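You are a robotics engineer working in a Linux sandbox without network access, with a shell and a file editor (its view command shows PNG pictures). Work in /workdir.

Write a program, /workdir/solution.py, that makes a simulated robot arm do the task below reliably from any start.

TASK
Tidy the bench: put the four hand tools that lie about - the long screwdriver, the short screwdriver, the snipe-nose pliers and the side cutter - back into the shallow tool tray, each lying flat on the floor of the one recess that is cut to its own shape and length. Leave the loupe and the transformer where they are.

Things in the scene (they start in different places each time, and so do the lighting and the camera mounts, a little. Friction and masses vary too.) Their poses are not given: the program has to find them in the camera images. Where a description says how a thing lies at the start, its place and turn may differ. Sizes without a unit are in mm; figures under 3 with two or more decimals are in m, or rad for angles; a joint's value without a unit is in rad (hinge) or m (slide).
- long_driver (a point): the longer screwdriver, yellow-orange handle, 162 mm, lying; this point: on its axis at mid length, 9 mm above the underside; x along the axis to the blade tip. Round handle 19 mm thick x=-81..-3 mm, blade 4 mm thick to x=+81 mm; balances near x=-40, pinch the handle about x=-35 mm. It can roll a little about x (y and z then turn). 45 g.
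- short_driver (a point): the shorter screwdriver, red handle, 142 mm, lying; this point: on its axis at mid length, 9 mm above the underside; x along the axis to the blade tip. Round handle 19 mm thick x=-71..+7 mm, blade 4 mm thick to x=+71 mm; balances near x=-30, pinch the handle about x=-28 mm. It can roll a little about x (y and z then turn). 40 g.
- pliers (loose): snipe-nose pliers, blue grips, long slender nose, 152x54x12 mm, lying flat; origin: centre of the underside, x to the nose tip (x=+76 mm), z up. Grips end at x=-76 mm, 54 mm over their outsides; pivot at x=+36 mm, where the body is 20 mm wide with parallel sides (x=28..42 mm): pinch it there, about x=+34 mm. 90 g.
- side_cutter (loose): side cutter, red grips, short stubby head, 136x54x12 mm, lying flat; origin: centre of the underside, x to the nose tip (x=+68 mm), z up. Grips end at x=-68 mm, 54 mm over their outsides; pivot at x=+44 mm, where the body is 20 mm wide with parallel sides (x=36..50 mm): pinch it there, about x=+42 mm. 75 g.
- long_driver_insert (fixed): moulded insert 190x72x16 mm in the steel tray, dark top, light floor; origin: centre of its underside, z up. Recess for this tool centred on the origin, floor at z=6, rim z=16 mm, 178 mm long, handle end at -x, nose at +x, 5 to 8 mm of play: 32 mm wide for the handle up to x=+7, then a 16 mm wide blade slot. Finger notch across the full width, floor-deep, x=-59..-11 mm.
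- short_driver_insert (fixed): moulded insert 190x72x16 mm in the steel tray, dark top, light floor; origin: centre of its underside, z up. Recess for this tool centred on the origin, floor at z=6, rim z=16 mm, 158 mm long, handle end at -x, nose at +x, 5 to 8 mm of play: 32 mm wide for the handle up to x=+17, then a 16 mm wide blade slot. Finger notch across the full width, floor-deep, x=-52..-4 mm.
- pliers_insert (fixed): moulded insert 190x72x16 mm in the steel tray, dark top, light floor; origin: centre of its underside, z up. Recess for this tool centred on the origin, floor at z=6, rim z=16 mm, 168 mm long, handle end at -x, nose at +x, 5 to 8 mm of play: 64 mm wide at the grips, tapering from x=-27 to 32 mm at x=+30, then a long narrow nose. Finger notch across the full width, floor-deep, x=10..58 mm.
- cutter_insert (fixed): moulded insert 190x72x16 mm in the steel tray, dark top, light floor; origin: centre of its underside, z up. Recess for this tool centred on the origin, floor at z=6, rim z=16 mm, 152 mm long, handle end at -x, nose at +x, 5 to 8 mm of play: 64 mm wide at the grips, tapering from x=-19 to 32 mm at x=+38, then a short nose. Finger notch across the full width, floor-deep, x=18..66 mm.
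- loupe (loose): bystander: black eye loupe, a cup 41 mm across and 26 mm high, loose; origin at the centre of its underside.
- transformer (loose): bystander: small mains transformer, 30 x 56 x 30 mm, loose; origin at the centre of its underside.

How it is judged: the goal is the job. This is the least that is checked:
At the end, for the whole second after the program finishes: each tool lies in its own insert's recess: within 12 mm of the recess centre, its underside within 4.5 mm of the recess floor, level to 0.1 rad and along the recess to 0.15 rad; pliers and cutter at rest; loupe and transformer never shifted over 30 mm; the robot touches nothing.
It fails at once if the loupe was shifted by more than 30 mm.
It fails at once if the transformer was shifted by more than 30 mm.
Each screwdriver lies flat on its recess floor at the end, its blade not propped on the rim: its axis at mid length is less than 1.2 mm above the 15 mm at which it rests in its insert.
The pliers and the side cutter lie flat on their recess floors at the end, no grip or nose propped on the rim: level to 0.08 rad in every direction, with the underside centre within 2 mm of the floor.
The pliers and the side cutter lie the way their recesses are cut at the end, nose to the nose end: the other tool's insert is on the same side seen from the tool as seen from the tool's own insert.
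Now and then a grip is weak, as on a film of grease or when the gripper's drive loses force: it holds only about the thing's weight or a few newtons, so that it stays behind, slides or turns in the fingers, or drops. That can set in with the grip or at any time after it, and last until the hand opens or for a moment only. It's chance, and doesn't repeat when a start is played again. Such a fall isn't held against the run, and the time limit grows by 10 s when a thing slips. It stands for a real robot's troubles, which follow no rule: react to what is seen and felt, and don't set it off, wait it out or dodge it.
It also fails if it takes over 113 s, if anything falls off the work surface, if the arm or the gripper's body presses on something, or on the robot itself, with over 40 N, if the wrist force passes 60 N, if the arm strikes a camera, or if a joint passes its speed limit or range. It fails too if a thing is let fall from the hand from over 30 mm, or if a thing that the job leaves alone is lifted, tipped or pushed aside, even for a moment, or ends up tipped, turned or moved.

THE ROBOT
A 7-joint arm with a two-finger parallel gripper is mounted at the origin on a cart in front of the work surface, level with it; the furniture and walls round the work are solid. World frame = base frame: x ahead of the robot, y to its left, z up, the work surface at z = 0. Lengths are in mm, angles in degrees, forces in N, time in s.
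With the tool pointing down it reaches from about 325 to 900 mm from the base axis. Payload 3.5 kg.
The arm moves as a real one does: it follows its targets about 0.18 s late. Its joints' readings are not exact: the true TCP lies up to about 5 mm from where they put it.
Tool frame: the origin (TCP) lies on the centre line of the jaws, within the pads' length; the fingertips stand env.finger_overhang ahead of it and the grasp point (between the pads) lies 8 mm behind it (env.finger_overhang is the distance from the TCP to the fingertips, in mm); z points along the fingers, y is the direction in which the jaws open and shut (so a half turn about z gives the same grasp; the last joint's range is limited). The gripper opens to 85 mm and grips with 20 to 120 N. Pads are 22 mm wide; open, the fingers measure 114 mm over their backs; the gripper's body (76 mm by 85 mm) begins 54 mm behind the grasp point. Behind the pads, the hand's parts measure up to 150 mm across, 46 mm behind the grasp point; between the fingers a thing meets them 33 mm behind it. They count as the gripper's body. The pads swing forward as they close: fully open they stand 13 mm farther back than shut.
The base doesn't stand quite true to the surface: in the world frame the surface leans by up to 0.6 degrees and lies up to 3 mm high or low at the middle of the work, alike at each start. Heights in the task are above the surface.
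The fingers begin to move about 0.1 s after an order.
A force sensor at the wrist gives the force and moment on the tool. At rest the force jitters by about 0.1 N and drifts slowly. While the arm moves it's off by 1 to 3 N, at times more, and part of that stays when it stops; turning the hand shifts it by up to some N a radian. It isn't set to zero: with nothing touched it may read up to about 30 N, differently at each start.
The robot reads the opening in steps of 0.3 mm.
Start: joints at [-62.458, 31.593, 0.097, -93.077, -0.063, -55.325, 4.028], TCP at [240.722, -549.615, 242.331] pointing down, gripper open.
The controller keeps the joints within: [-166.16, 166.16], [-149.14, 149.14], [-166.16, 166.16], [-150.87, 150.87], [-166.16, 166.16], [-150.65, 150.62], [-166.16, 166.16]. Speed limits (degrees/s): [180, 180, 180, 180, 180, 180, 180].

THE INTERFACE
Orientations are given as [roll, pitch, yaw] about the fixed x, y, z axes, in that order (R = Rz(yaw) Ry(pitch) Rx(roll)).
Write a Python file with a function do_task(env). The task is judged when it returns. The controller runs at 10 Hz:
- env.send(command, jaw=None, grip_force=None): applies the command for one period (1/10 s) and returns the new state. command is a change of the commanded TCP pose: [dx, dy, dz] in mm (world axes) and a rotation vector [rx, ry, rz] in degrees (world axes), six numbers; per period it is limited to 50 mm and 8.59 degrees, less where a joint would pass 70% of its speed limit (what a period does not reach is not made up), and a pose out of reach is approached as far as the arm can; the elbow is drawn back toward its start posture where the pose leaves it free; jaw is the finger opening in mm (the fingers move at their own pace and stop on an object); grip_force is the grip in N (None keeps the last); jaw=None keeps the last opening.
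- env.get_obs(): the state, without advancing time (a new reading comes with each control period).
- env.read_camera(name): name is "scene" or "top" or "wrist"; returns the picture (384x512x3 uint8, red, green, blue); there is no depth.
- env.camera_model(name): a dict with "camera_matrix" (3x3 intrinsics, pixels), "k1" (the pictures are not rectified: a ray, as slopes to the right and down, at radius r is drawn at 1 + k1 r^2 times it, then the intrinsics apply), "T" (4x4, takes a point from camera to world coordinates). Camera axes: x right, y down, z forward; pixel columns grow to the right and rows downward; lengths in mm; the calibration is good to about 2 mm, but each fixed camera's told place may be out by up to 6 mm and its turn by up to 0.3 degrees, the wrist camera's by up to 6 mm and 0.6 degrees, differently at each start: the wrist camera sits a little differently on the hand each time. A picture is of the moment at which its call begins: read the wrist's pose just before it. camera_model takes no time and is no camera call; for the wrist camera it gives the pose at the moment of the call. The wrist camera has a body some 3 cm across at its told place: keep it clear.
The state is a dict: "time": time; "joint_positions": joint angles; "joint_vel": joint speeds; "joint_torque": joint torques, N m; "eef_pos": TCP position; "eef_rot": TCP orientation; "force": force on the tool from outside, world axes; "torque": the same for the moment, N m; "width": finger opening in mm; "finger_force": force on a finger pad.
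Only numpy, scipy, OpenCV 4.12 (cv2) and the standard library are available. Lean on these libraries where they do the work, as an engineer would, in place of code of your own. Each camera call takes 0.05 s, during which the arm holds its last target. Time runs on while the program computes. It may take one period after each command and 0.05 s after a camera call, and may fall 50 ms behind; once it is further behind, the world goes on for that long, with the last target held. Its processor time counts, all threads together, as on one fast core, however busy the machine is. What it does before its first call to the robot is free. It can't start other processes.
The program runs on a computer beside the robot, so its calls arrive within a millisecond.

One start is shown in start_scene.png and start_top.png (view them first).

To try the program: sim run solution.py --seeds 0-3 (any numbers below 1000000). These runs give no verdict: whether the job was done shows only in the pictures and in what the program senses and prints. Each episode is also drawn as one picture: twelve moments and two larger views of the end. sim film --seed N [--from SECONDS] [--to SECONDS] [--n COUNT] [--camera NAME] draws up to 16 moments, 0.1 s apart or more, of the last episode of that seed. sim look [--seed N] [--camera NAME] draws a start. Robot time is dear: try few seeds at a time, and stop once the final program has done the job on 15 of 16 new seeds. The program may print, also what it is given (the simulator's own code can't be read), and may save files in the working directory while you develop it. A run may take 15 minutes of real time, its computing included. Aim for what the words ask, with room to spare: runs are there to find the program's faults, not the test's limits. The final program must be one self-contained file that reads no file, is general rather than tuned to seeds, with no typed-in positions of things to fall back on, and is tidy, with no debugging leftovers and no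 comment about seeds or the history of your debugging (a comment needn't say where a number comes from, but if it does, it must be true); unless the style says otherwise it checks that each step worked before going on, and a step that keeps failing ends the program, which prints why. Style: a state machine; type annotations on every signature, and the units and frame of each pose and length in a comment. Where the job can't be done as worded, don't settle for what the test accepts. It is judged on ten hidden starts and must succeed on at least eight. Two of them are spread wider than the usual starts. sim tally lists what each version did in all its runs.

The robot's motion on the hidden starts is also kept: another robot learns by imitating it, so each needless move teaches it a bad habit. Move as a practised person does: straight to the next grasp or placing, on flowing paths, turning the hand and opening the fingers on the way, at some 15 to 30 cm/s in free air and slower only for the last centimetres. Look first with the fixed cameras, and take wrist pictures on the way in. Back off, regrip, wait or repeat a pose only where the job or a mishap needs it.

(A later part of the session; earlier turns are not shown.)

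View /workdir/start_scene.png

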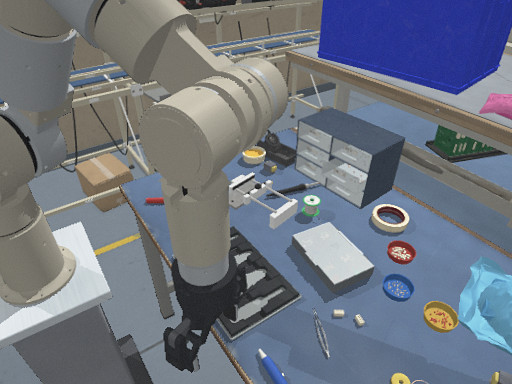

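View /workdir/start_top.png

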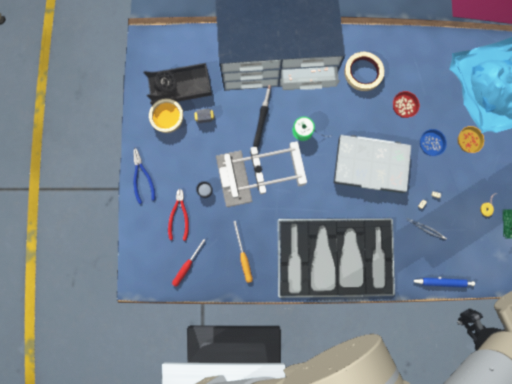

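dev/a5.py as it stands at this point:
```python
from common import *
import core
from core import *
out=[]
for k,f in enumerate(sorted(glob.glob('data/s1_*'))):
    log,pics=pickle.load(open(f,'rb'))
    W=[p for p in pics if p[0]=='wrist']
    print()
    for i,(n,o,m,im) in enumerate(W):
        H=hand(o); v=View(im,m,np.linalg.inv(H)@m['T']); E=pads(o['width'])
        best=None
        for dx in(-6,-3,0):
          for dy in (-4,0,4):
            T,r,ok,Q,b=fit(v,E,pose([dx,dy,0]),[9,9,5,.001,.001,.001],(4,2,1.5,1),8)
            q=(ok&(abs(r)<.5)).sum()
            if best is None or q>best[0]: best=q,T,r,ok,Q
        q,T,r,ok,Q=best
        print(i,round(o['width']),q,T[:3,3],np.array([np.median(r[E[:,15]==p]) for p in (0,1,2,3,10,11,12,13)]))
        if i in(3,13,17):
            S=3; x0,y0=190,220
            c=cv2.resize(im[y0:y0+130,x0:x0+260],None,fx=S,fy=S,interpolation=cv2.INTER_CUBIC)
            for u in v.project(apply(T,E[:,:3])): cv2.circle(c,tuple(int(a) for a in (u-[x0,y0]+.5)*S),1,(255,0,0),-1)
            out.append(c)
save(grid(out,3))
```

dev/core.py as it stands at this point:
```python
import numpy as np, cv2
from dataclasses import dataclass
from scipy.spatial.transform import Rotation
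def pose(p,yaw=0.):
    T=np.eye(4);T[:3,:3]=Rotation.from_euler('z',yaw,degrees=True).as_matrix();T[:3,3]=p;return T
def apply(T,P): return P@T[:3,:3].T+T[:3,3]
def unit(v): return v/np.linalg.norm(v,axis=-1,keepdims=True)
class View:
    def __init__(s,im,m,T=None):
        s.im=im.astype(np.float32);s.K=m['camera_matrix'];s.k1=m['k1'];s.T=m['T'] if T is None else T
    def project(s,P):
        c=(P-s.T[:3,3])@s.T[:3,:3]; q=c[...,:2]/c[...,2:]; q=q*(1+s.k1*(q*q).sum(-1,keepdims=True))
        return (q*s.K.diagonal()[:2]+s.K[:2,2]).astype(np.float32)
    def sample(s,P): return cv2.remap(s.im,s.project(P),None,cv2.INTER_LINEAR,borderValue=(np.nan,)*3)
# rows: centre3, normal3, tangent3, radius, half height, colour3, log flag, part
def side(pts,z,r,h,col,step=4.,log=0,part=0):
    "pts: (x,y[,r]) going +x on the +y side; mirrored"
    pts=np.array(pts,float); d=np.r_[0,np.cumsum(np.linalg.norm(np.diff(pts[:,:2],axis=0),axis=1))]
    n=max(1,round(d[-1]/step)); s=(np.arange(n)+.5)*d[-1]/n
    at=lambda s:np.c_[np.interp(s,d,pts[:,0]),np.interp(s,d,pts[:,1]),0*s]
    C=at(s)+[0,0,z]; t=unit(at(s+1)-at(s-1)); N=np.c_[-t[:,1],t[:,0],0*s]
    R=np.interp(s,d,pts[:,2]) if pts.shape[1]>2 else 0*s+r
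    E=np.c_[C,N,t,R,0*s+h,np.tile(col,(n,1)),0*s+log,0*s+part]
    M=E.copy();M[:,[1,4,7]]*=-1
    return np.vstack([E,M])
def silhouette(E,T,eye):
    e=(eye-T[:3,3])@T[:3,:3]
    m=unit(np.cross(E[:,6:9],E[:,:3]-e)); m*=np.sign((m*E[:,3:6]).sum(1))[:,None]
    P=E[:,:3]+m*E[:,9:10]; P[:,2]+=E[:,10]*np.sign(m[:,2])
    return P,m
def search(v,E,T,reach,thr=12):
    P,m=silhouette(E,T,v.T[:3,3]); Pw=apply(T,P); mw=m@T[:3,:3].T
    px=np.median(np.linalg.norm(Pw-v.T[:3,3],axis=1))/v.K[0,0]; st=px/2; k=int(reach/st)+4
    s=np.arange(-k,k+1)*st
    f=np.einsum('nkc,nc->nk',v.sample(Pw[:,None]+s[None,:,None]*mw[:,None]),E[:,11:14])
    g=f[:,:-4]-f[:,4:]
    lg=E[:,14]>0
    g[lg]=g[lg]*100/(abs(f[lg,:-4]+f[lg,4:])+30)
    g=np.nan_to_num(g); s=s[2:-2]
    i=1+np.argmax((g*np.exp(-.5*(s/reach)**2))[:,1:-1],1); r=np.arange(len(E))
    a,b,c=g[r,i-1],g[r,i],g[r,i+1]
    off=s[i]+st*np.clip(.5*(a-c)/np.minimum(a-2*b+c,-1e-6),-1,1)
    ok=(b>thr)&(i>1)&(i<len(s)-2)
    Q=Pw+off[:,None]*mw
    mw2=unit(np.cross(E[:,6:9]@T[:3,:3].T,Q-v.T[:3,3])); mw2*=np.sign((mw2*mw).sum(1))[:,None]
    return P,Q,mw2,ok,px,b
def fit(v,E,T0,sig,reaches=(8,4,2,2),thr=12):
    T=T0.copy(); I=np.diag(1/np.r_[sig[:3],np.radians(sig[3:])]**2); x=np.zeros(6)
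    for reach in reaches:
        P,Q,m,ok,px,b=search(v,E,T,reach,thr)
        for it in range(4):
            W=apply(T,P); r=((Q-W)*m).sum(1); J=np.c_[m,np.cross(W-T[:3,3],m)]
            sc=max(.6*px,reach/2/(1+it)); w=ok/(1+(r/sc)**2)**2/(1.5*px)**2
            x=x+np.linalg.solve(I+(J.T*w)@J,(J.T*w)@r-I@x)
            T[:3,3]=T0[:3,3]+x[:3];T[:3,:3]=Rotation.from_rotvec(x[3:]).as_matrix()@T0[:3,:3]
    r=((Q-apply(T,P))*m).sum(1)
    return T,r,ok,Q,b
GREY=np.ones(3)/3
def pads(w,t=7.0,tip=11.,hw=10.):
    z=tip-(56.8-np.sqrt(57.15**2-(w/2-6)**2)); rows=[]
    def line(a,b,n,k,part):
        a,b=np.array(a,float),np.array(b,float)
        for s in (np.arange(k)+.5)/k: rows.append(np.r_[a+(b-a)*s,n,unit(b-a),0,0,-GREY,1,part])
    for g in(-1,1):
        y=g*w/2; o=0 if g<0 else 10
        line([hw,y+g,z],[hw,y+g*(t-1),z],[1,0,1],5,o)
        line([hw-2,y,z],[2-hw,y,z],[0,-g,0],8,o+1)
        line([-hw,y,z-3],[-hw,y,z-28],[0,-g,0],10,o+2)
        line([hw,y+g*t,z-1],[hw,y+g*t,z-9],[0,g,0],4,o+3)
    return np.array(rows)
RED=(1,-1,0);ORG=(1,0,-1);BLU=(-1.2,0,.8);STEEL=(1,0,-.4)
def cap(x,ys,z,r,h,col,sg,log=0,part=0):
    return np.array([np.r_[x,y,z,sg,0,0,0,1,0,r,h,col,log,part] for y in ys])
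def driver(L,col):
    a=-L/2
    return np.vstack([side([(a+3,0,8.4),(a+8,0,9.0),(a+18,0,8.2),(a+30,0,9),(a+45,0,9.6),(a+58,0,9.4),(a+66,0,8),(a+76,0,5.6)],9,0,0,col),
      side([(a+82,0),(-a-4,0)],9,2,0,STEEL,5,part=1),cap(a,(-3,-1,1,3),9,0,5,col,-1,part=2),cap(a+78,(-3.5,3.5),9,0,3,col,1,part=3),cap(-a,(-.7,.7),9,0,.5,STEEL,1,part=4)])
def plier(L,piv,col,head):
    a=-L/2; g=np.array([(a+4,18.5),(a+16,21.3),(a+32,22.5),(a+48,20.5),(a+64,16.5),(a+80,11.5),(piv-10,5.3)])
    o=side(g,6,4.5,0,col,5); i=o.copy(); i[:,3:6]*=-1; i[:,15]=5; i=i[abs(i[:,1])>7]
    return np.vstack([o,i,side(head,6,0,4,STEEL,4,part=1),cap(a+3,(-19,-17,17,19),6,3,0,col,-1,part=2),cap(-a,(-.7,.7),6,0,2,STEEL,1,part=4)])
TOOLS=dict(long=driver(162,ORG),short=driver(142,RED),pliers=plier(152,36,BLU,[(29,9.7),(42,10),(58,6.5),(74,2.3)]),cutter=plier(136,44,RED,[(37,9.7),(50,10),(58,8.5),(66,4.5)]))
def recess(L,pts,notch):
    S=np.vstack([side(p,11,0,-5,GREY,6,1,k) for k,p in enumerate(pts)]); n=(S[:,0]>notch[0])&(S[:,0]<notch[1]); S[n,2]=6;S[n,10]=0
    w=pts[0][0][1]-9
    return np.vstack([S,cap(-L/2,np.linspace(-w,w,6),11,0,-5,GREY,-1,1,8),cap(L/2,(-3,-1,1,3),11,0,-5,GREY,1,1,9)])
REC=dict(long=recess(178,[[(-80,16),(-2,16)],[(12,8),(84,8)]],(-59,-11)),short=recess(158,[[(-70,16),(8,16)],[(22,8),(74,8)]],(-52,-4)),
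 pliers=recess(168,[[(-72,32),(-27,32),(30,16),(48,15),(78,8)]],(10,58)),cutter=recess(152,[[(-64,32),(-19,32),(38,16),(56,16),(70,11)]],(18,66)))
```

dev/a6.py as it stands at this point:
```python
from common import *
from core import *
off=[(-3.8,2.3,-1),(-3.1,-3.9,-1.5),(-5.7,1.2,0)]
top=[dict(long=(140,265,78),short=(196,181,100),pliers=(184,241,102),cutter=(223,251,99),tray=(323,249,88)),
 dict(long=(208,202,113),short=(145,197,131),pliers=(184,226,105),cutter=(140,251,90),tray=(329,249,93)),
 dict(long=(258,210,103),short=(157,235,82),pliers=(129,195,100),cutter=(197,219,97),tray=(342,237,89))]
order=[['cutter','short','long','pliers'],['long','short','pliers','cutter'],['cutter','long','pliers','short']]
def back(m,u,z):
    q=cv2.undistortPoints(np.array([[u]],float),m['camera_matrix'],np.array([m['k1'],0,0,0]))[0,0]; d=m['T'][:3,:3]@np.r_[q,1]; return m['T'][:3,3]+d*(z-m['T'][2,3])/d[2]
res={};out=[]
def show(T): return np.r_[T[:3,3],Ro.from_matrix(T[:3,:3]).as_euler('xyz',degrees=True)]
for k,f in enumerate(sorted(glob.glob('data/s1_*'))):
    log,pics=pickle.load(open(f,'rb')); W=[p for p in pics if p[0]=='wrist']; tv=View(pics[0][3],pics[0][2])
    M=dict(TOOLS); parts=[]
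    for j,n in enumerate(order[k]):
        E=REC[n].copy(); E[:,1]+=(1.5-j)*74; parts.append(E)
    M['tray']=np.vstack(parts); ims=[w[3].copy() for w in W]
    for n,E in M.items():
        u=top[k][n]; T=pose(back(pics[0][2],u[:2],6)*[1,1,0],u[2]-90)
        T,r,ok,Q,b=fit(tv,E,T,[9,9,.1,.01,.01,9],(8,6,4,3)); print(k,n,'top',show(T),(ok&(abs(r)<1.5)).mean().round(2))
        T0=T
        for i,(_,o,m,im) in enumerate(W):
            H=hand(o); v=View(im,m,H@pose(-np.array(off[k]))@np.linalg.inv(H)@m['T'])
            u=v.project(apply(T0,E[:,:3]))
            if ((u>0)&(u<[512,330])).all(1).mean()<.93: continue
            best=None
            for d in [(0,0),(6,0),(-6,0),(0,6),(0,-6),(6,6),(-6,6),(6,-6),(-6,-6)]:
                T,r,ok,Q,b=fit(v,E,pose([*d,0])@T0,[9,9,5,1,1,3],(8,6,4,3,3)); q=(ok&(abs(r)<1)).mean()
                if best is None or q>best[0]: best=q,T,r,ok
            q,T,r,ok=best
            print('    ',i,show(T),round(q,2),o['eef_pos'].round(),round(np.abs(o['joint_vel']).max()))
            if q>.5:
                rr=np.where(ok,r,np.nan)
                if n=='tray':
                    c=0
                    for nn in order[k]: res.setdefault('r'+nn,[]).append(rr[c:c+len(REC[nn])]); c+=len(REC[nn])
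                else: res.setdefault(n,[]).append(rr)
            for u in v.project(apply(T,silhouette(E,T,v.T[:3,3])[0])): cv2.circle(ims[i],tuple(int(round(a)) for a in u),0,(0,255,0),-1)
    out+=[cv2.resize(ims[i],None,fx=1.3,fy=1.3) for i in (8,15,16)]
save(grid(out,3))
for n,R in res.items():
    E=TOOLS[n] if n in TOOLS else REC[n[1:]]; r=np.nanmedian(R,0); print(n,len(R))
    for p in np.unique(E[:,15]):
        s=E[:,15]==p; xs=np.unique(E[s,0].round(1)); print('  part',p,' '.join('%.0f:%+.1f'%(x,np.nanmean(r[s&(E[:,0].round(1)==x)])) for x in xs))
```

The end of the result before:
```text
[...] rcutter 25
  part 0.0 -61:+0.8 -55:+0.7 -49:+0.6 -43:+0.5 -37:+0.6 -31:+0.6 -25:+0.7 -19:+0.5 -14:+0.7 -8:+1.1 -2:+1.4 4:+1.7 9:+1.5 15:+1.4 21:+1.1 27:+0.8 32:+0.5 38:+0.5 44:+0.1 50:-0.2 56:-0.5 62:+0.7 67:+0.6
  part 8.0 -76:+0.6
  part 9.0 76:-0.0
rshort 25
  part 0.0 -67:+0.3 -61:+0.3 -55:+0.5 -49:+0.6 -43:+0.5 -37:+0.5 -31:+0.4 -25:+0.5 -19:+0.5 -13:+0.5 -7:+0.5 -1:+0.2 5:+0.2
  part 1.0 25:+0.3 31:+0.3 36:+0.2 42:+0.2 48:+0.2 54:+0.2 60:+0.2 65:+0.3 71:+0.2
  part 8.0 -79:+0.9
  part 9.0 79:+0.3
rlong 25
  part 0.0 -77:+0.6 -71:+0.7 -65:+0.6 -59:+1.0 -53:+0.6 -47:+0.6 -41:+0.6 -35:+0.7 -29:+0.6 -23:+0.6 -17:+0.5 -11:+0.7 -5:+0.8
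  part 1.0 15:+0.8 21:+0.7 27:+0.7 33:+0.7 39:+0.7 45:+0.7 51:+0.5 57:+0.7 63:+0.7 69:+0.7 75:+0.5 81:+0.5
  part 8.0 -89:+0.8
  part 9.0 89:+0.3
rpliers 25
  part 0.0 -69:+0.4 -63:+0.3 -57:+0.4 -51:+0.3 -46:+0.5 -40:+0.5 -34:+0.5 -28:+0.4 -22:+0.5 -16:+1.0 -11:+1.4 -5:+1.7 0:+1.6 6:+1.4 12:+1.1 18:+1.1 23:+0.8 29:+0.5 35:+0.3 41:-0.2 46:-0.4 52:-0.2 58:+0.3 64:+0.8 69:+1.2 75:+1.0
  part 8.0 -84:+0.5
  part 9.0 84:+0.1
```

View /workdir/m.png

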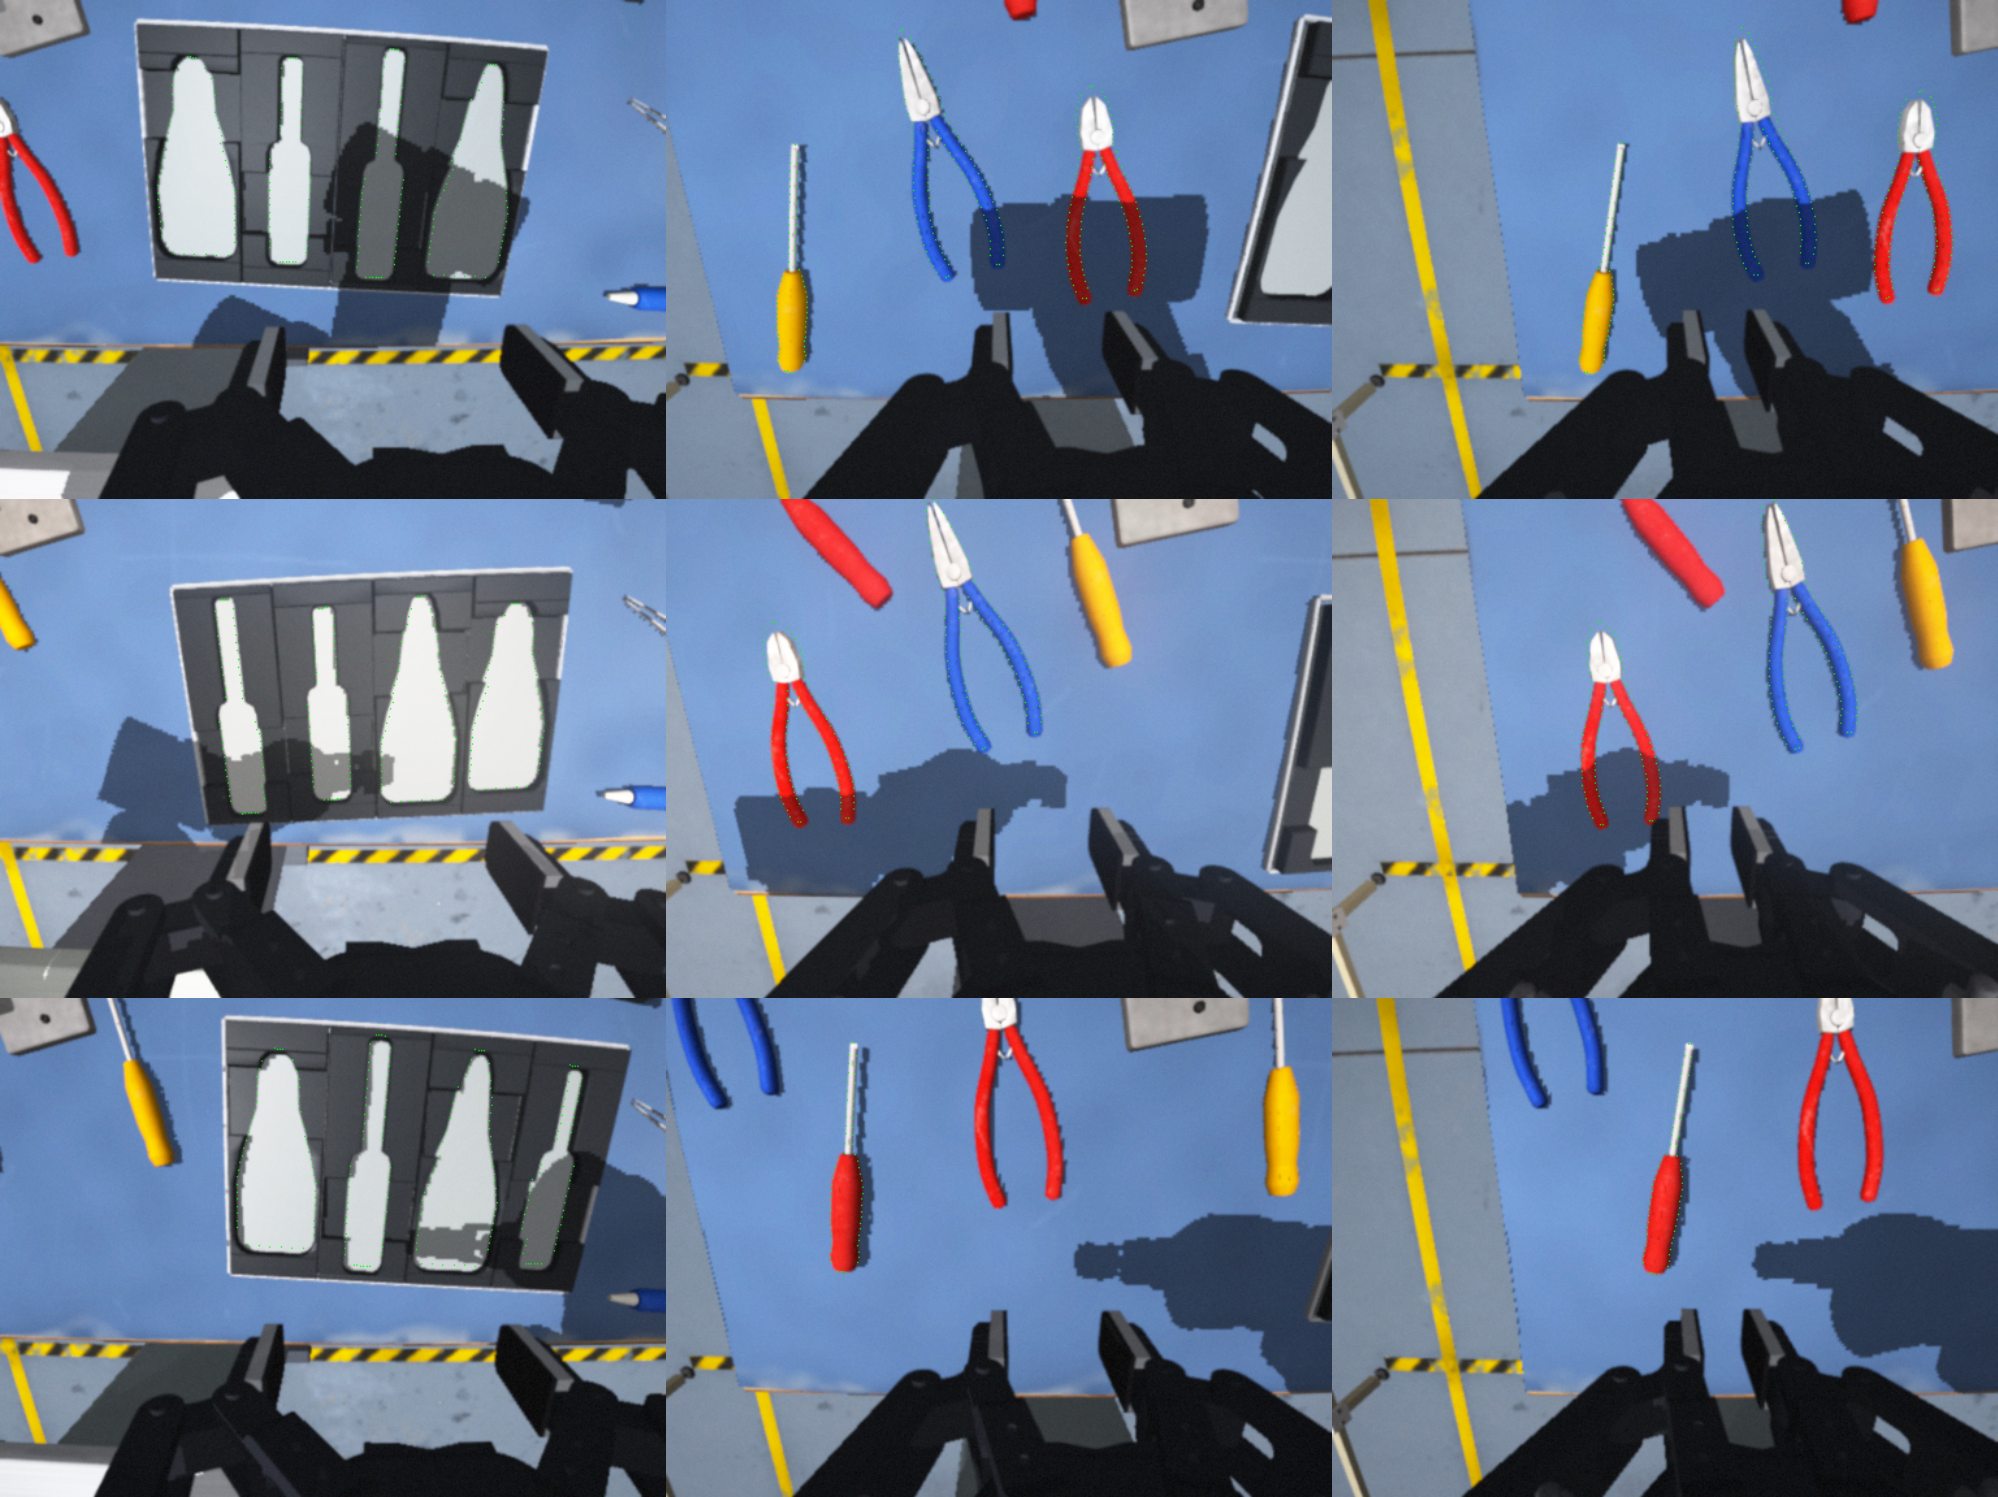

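```bash
cd /workdir; python3 - <<'E'
s=open('dev/core.py').read()
s=s.replace("g=np.array([(a+4,18.5),(a+16,21.3),(a+32,22.5),(a+48,20.5),(a+64,16.5),(a+80,11.5),(piv-10,5.3)])","g=np.array([(a+5,18.2,4.7),(a+19,21.4,4.7),(a+35,22.3,4.7),(a+51,20.8,4.5),(a+67,17.3,4.2),(a+83,11.4,3.9),(a+101,5.0,3.6)])")
s=s.replace("[(29,9.7),(42,10),(58,6.5),(74,2.3)]","[(29,9.2),(40,9.6),(58,6.5),(74,2.3)]").replace("[(37,9.7),(50,10),(58,8.5),(66,4.5)]","[(37,9.2),(49,9.5),(58,7.2),(66,3.5)]")
s=s.replace("(-27,32),(30,16),(48,15),(78,8)","(-27,32),(-3,26.3),(30,16),(48,14.2),(78,8.5)").replace("(-19,32),(38,16),(56,16),(70,11)","(-19,32),(5,26.3),(38,16),(56,15.2),(70,11.3)")
s=s.replace("cap(a+78,(-3.5,3.5),9,0,3,col,1,part=3),","cap(a+77.2,(-3.5,3.5),9,0,3,col,1,part=3),")
s=s.replace("    lg=E[:,14]>0\n","    lg=E[:,14]>0; g0=np.nan_to_num(g)\n")
s=s.replace("off=s[i]+st*np.clip(.5*(a-c)/np.minimum(a-2*b+c,-1e-6),-1,1)","j=np.clip(i[:,None]+np.arange(-3,4),0,len(s)-1); gg=g0[r[:,None],j]; gg=np.maximum(gg-.5*gg.max(1,keepdims=True),0)+1e-6; off=(gg*s[j]).sum(1)/gg.sum(1)")
open('dev/core.py','w').write(s)
s=open('dev/a6.py').read()
s=s.replace("for nn in order[k]: res","for nn in order[k]: print('         pitch',nn,np.nanmedian((rr*E[:,4])[c:c+len(REC[nn])][E[c:c+len(REC[nn]),4]>.8])/2+np.nanmedian((rr*E[:,4])[c:c+len(REC[nn])][E[c:c+len(REC[nn]),4]<-.8])/2) if i==9 else 0; res").replace("*74","*PITCH").replace("res={};","import sys;PITCH=float(sys.argv[1]);res={};")
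open('dev/a6.py','w').write(s)
E
python3 dev/a6.py 73 2>/dev/null; python3 dev/a5.py | grep " 8[56] "
```

```text
0 long top [430.22 209.66  -0.     0.    -0.   -10.9 ] 0.8
     14 [425.46 212.95   2.37  -0.     0.08  -9.73] 0.99 [426.   2. 122.] 28
     15 [425.21 212.76   2.24  -0.     0.09  -9.9 ] 0.99 [429.  48. 116.] 0
     16 [424.66 212.58   1.54  -0.     0.06 -10.15] 1.0 [429. 148. 116.] 1
0 short top [648.8   71.04   0.     0.    -0.    12.66] 0.83
     17 [643.11  75.01   1.73  -0.01   0.06  13.39] 1.0 [559. 129. 135.] 1
0 pliers top [496.41 106.3    0.    -0.     0.    14.24] 0.97
     12 [491.85 109.92   1.28   0.22   0.06  14.74] 0.94 [ 419. -102.  136.] 1
     13 [491.83 109.71   1.31   0.19   0.07  14.75] 0.93 [421. -78. 133.] 23
     14 [491.8  108.93   1.94   0.11   0.09  14.56] 0.88 [426.   2. 122.] 28
     15 [491.42 109.03   1.45   0.11   0.19  14.68] 0.98 [429.  48. 116.] 0
     16 [490.94 108.99   0.59  -0.08   0.18  14.33] 0.97 [429. 148. 116.] 1
     17 [491.78 109.61   1.69  -0.03   0.17  14.47] 0.98 [559. 129. 135.] 1
0 cutter top [469.7    2.1    0.    -0.    -0.     9.05] 0.98
     11 [466.03   4.77   2.25   0.01   0.01   9.66] 0.95 [ 420. -179.  118.] 29
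     12 [466.11   4.65   2.71  -0.01   0.07   9.51] 0.92 [ 419. -102.  136.] 1
     13 [465.89   4.89   2.25  -0.     0.09   9.63] 0.96 [421. -78. 133.] 23
     14 [465.71   5.17   1.9   -0.     0.03   9.41] 0.98 [426.   2. 122.] 28
     15 [465.28   5.28   1.29   0.     0.1    9.23] 0.99 [429.  48. 116.] 0
     16 [464.53   4.93  -0.44   0.11   0.06   9.07] 1.0 [429. 148. 116.] 1
     17 [464.4    5.61   0.48  -0.02   0.13   9.19] 0.54 [559. 129. 135.] 1
0 tray top [ 474.74 -253.8    -0.     -0.     -0.     -3.52] 0.98
     4 [ 474.52 -250.84    5.12    0.26   -0.04   -3.12] 0.9 [ 323. -423.  212.] 17
     5 [ 473.73 -250.65    4.66    0.33   -0.15   -3.24] 0.98 [ 358. -367.  199.] 18
     6 [ 473.21 -250.44    4.34    0.12   -0.03   -3.26] 0.97 [ 390. -318.  187.] 16
     7 [ 472.74 -250.39    4.2     0.13   -0.15   -3.31] 0.95 [ 412. -284.  179.] 11
     8 [ 472.56 -250.26    4.08    0.04   -0.15   -3.29] 0.93 [ 419. -271.  175.] 4
     9 [ 473.05 -250.5     4.23    0.16   -0.18   -3.3 ] 0.96 [ 420. -271.   96.] 3
         pitch cutter -0.1806118161302201
         pitch short -0.08631054858026352
         pitch long 0.09584357898946155
         pitch pliers 0.32777759417260827
     10 [ 473.01 -250.46    3.99    0.14   -0.16   -3.31] 0.95 [ 419. -252.  100.] 17
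1 long top [562.43  25.01   0.    -0.    -0.    21.79] 0.8
     17 [565.26  21.3    0.91   0.01   0.12  22.25] 0.99 [559. 129. 135.] 1
1 short top [578.49 185.86  -0.     0.     0.    41.15] 0.83
     17 [580.72 182.11   0.55   0.01   0.    41.89] 1.0 [559. 129. 135.] 1
1 pliers top [506.92  85.82   0.    -0.    -0.    17.86] 0.98
     12 [510.83  81.96  -0.48   0.14   0.08  18.08] 0.92 [ 419. -102.  136.] 1
     13 [510.51  82.26  -1.02   0.21   0.19  18.27] 0.99 [421. -78. 133.] 23
     14 [510.45  81.53   0.05   0.09   0.13  17.99] 0.97 [426.   2. 122.] 28
     15 [510.37  81.57   0.21   0.03   0.06  17.9 ] 0.98 [429.  48. 116.] 0
     16 [509.69  81.66   0.11  -0.07   0.05  17.87] 0.88 [429. 148. 116.] 1
     17 [509.86  81.7    0.24  -0.09   0.15  17.78] 0.98 [559. 129. 135.] 1
1 cutter top [441.2  202.97   0.    -0.    -0.     4.95] 0.98
     14 [444.03 199.33  -0.84   0.1   -0.01   5.44] 1.0 [426.   2. 122.] 28
     15 [444.2  198.96  -0.32  -0.     0.03   5.39] 1.0 [429.  48. 116.] 0
     16 [444.23 198.82   0.06   0.03   0.07   5.12] 0.97 [429. 148. 116.] 1
1 tray top [ 436.2  -280.71   -0.      0.     -0.      2.47] 0.97
     2 [ 442.74 -286.55    2.77    0.26   -0.06    2.98] 0.74 [ 260. -520.  235.] 15
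     3 [ 442.49 -286.62    2.79    0.17    0.03    2.86] 0.78 [ 288. -477.  225.] 18
     4 [ 442.24 -286.15    1.92    0.28   -0.07    2.71] 0.87 [ 323. -423.  212.] 17
     5 [ 441.7  -286.26    1.78    0.28    0.02    2.65] 0.94 [ 358. -367.  199.] 18
     6 [ 441.43 -286.3     1.74    0.16   -0.08    2.64] 0.95 [ 390. -318.  187.] 16
     7 [ 441.08 -286.28    1.81    0.02   -0.19    2.62] 0.93 [ 412. -284.  179.] 11
     8 [ 440.94 -286.26    1.91   -0.05   -0.26    2.63] 0.93 [ 419. -271.  175.] 4
     9 [ 441.43 -286.11    2.46    0.     -0.53    2.58] 0.91 [ 419. -271.   96.] 3
         pitch long -0.28010722872890365
         pitch short -0.0092069241161236
         pitch pliers 0.02304683853469254
         pitch cutter 0.059007672173006204
     10 [ 441.3  -286.07    2.45   -0.01   -0.53    2.59] 0.9 [ 419. -252.  100.] 17
2 long top [558.92 -96.18   0.    -0.    -0.    13.2 ] 0.8
     17 [550.49 -99.55  -0.43  -0.01  -0.16  11.66] 0.42 [559. 129. 135.] 1
2 short top [496.47 167.23   0.    -0.    -0.    -9.63] 0.8
     13 [494.01 167.13  -0.56   0.    -0.15  -7.98] 0.73 [421. -78. 133.] 23
     14 [492.99 167.62  -0.5    0.    -0.06  -8.34] 1.0 [426.   2. 122.] 28
     15 [492.46 166.99  -0.32   0.    -0.01  -8.56] 1.0 [429.  48. 116.] 0
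     16 [491.33 166.88  -0.16   0.    -0.    -8.95] 1.0 [429. 148. 116.] 1
     17 [491.23 168.07  -0.18  -0.     0.03  -9.01] 0.98 [559. 129. 135.] 1
2 pliers top [611.31 246.66   0.     0.     0.    11.96] 0.96
     17 [606.03 245.82  -0.36   0.01   0.03  11.41] 0.83 [559. 129. 135.] 1
2 cutter top [539.16  64.62   0.    -0.    -0.     9.33] 0.98
     17 [533.42  65.13   1.06  -0.05   0.13   8.76] 0.97 [559. 129. 135.] 1
2 tray top [ 477.94 -314.88    0.      0.     -0.     -2.98] 0.91
     0 [ 477.1  -316.53   -0.77   -0.3    -0.18   -3.3 ] 0.64 [ 242. -548.  237.] 0
     1 [ 477.23 -316.13   -0.92   -0.32   -0.25   -3.29] 0.65 [ 243. -546.  239.] 6
     2 [ 476.78 -315.82   -0.46   -0.42   -0.2    -3.17] 0.67 [ 260. -520.  235.] 15
     3 [ 476.75 -315.11   -0.44   -0.34   -0.42   -3.07] 0.73 [ 288. -477.  225.] 18
     4 [ 476.29 -314.71    0.7    -0.01   -0.24   -3.03] 0.87 [ 323. -423.  212.] 17
     5 [ 476.12 -314.52    2.35   -0.18   -0.12   -3.06] 0.89 [ 358. -367.  199.] 18
     6 [ 475.84 -314.25    3.15   -0.23   -0.22   -3.17] 0.95 [ 390. -318.  187.] 16
     7 [ 475.62 -314.1     3.51   -0.21   -0.12   -3.2 ] 0.95 [ 412. -284.  179.] 11
     8 [ 475.32 -314.17    3.67   -0.35   -0.18   -3.27] 0.93 [ 419. -271.  175.] 4
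     9 [ 475.7  -313.27    3.57   -0.37   -0.08   -3.28] 0.97 [ 419. -271.   96.] 3
         pitch cutter -0.02780003310798705
         pitch long 0.022690080691191092
         pitch pliers 0.015152620102102651
         pitch short 0.38297214040570504
long 4
  part 0.0 -76:-0.2 -72:+0.2 -68:+0.1 -64:-0.0 -60:-0.3 -56:-0.2 -52:+0.0 -48:+0.1 -44:-0.0 -40:-0.2 -35:-0.2 -31:-0.2 -27:-0.1 -23:-0.1 -19:+0.1 -15:-0.1 -11:-0.2 -7:-0.2
  part 1.0 4:-0.1 9:-0.1 14:-0.0 19:-0.0 24:-0.0 29:-0.0 34:-0.0 39:+0.0 44:-0.0 49:-0.1 54:-0.0 59:-0.1 64:-0.0 69:-0.1 74:-0.0
  part 2.0 -81:+0.2
  part 3.0 -4:-0.7
  part 4.0 81:+0.1
short 7
  part 0.0 -66:-0.2 -62:+0.1 -58:+0.1 -54:-0.1 -50:-0.3 -46:-0.3 -42:-0.1 -38:+0.0 -34:-0.0 -30:-0.3 -25:-0.4 -21:-0.3 -17:-0.3 -13:-0.2 -9:-0.0 -5:-0.3 -1:-0.3 3:-0.3
  part 1.0 14:-0.1 19:+0.0 24:+0.0 29:-0.1 34:+0.0 39:+0.0 44:-0.0 49:-0.0 54:-0.0 59:+0.0 64:+0.0
  part 2.0 -71:+0.1
  part 3.0 6:+0.1
  part 4.0 71:+0.0
pliers 13
  part 0.0 -69:-0.1 -64:-0.1 -59:-0.1 -54:-0.1 -49:+0.0 -44:-0.1 -39:-0.3 -34:-0.2 -29:-0.2 -24:-0.2 -20:+0.2 -15:+0.4 -10:+0.2 -5:+0.3 -1:+0.2 4:+0.2 9:+0.0 13:-0.1 18:+0.1 23:+0.2
  part 1.0 31:-0.4 35:-0.5 39:-0.6 44:-0.6 48:-0.6 52:-0.5 56:-0.6 60:-0.4 64:-0.2 68:-0.1 72:-0.3
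  part 2.0 -73:+0.3
  part 4.0 76:-1.9
  part 5.0 -69:-0.1 -64:-0.0 -59:+0.0 -54:-0.1 -49:-0.2 -44:-0.0 -39:+0.1 -34:-0.1 -29:-0.1 -24:-0.1 -20:-0.4 -15:-0.4 -10:-0.3 -5:-0.3 -1:-0.3 4:-0.1 9:-0.0 13:+0.1 18:-0.4
cutter 11
  part 0.0 -61:+0.1 -56:+0.1 -51:+0.0 -46:+0.1 -41:+0.2 -36:-0.0 -31:-0.1 -26:+0.0 -21:+0.1 -16:+0.1 -12:+0.5 -7:+0.7 -2:+0.5 3:+0.6 7:+0.5 12:+0.4 17:+0.3 21:+0.2 26:+0.3 31:+0.4
  part 1.0 39:-0.6 43:-0.4 46:-0.2 50:-0.6 54:-0.5 57:-0.2 61:+0.3 64:-0.5
  part 2.0 -65:+0.2
  part 4.0 68:-1.0
  part 5.0 -61:+0.5 -56:+0.5 -51:+0.5 -46:+0.3 -41:+0.2 -36:+0.3 -31:+0.4 -26:+0.3 -21:+0.2 -16:+0.2 -12:-0.0 -7:-0.1 -2:+0.0 3:-0.1 7:-0.1 12:+0.1 17:+0.3 21:+0.3 26:-0.1
rcutter 26
  part 0.0 -61:+0.1 -55:+0.1 -49:+0.1 -43:+0.1 -37:+0.0 -31:+0.1 -25:+0.1 -19:+0.1 -14:+0.2 -8:+0.3 -2:+0.3 4:+0.4 10:+0.4 15:+0.4 21:+0.4 26:+0.3 32:+0.2 38:+0.2 44:+0.0 50:-0.1 56:-0.2 61:+0.8 67:+0.4
  part 8.0 -76:-0.2
  part 9.0 76:-0.2
rshort 26
  part 0.0 -67:+0.0 -61:-0.0 -55:+0.0 -49:+0.2 -43:+0.2 -37:+0.2 -31:+0.2 -25:+0.2 -19:+0.2 -13:+0.2 -7:+0.2 -1:+0.0 5:-0.1
  part 1.0 25:+0.0 31:+0.1 36:+0.0 42:-0.0 48:+0.0 54:+0.0 60:+0.1 65:+0.1 71:+0.0
  part 8.0 -79:+0.1
  part 9.0 79:+0.1
rlong 26
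  part 0.0 -77:-0.1 -71:+0.0 -65:+0.0 -59:+0.5 -53:+0.1 -47:+0.1 -41:+0.1 -35:+0.2 -29:+0.2 -23:+0.2 -17:+0.2 -11:+0.5 -5:+0.1
  part 1.0 15:+0.1 21:+0.1 27:+0.1 33:+0.0 39:+0.1 45:+0.2 51:+0.2 57:+0.1 63:+0.1 69:+0.1 75:+0.2 81:+0.2
  part 8.0 -89:-0.0
  part 9.0 89:-0.1
rpliers 26
  part 0.0 -69:-0.0 -63:-0.0 -57:-0.1 -51:-0.1 -44:-0.0 -38:+0.1 -32:+0.1 -26:+0.0 -20:+0.3 -14:+0.3 -8:+0.4 -2:+0.6 4:+0.6 9:+1.0 15:+0.4 21:+0.3 27:+0.2 33:+0.1 39:-0.1 45:-0.2 51:-0.1 57:+0.3 63:+0.5 69:+0.8 75:+0.3
  part 8.0 -84:-0.2
  part 9.0 84:-0.1
0 86 47 [-4.28  2.15 -1.52] [-0.42 -0.1   0.12  0.09 -0.08  0.11 -0.06  0.84]
1 86 47 [-4.21  2.09 -1.6 ] [-0.5  -0.07  0.04  0.06 -0.09  0.14 -0.08  0.89]
2 86 45 [-4.24  2.14 -1.51] [-0.76 -0.12  0.18  0.11 -0.11  0.14 -0.09  0.93]
3 86 40 [-4.28  2.17 -1.45] [ 0.96 -0.15  0.13  0.1  -0.08  0.12 -0.08  0.88]
4 86 40 [-4.31  2.18 -1.43] [ 0.95 -0.16  0.11 -0.96 -0.14  0.11 -0.08  0.93]
5 86 40 [-4.29  2.18 -1.42] [ 0.45 -0.15  0.14 -1.03 -0.07  0.12 -0.07  0.88]
6 86 40 [-4.3   2.16 -1.52] [ 0.79 -0.13  0.14 -1.02 -0.18  0.13 -0.1   0.91]
7 86 40 [-4.5   2.32 -1.27] [ 0.95 -0.32  0.1  -1.08 -0.1   0.13 -0.1   0.9 ]
8 86 40 [-4.25  2.13 -1.56] [ 0.79 -0.09  0.07 -0.96 -0.21  0.18 -0.09  1.03]
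17 85 45 [-4.15  2.06 -1.56] [-0.82 -0.15  0.14 -0.04 -0.    0.01 -0.01  0.87]
0 86 50 [-3.52 -3.89 -1.02] [-0.21 -0.09  0.06  0.44  0.01  0.05 -0.05  0.87]
1 86 49 [-3.49 -3.89 -1.02] [-0.23 -0.06  0.08  0.4   0.01  0.03 -0.07  0.85]
2 86 49 [-3.47 -3.91 -1.02] [-0.24  0.04 -0.01  0.41  0.    0.01 -0.04  0.8 ]
3 86 43 [-3.55 -3.83 -0.85] [-0.26 -0.06  0.05  1.32 -0.02  0.01 -0.04  0.82]
4 86 42 [-3.6  -3.82 -0.78] [ 0.96 -0.1   0.06 -0.93 -0.02  0.01 -0.02  0.88]
5 86 42 [-3.6  -3.8  -0.78] [ 0.77 -0.09  0.06 -1.15 -0.05  0.02 -0.03  1.03]
6 86 40 [-3.57 -3.81 -0.85] [ 0.96 -0.1   0.07 -1.02  0.48  0.04 -0.05  0.71]
7 86 39 [-3.62 -3.8  -0.91] [ 0.77 -0.09  0.05 -1.15 -0.02  0.23 -0.09  1.  ]
8 86 42 [-3.64 -3.8  -0.83] [ 0.96 -0.09  0.03 -1.15 -0.06  0.1  -0.08  1.05]
17 85 46 [-3.52 -3.91 -1.32] [-0.21 -0.13  0.05 -1.2   0.03  0.09 -0.11 -1.34]
0 86 43 [-5.86  0.81  0.08] [ 0.14  0.16  0.03  0.12 -0.51 -0.1   0.05  0.95]
1 86 46 [-5.88  0.8   0.04] [ 0.2   0.27 -0.04  0.12 -0.48 -0.08  0.04  1.  ]
2 86 47 [-5.99  0.87  0.1 ] [ 0.28  0.23 -0.04  0.23 -0.38 -0.05  0.03  1.06]
3 86 46 [-6.04  0.86  0.04] [ 0.49  0.28 -0.02  0.22 -0.32 -0.02  0.    1.1 ]
4 86 40 [-6.22  0.9  -0.03] [-1.25  0.19 -0.08 -1.2  -0.14  0.07 -0.04  1.16]
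5 86 40 [-6.21  0.93  0.03] [-0.97  0.17 -0.12 -1.36 -0.12  0.02 -0.06  1.16]
6 86 42 [-6.04  0.93  0.28] [ 0.38  0.16 -0.07 -0.32 -0.52 -0.1   0.03  1.07]
7 86 47 [-5.95  0.9   0.51] [ 0.17  0.1  -0.01  0.16 -0.47 -0.16  0.08 -0.09]
8 86 49 [-5.93  0.83  0.26] [ 0.29  0.26 -0.08  0.08 -0.38 -0.13  0.03  0.03]
17 85 45 [-5.77  0.82 -0.05] [ 0.36  0.16 -0.06  0.09 -0.33 -0.07  0.11 -1.05]
```

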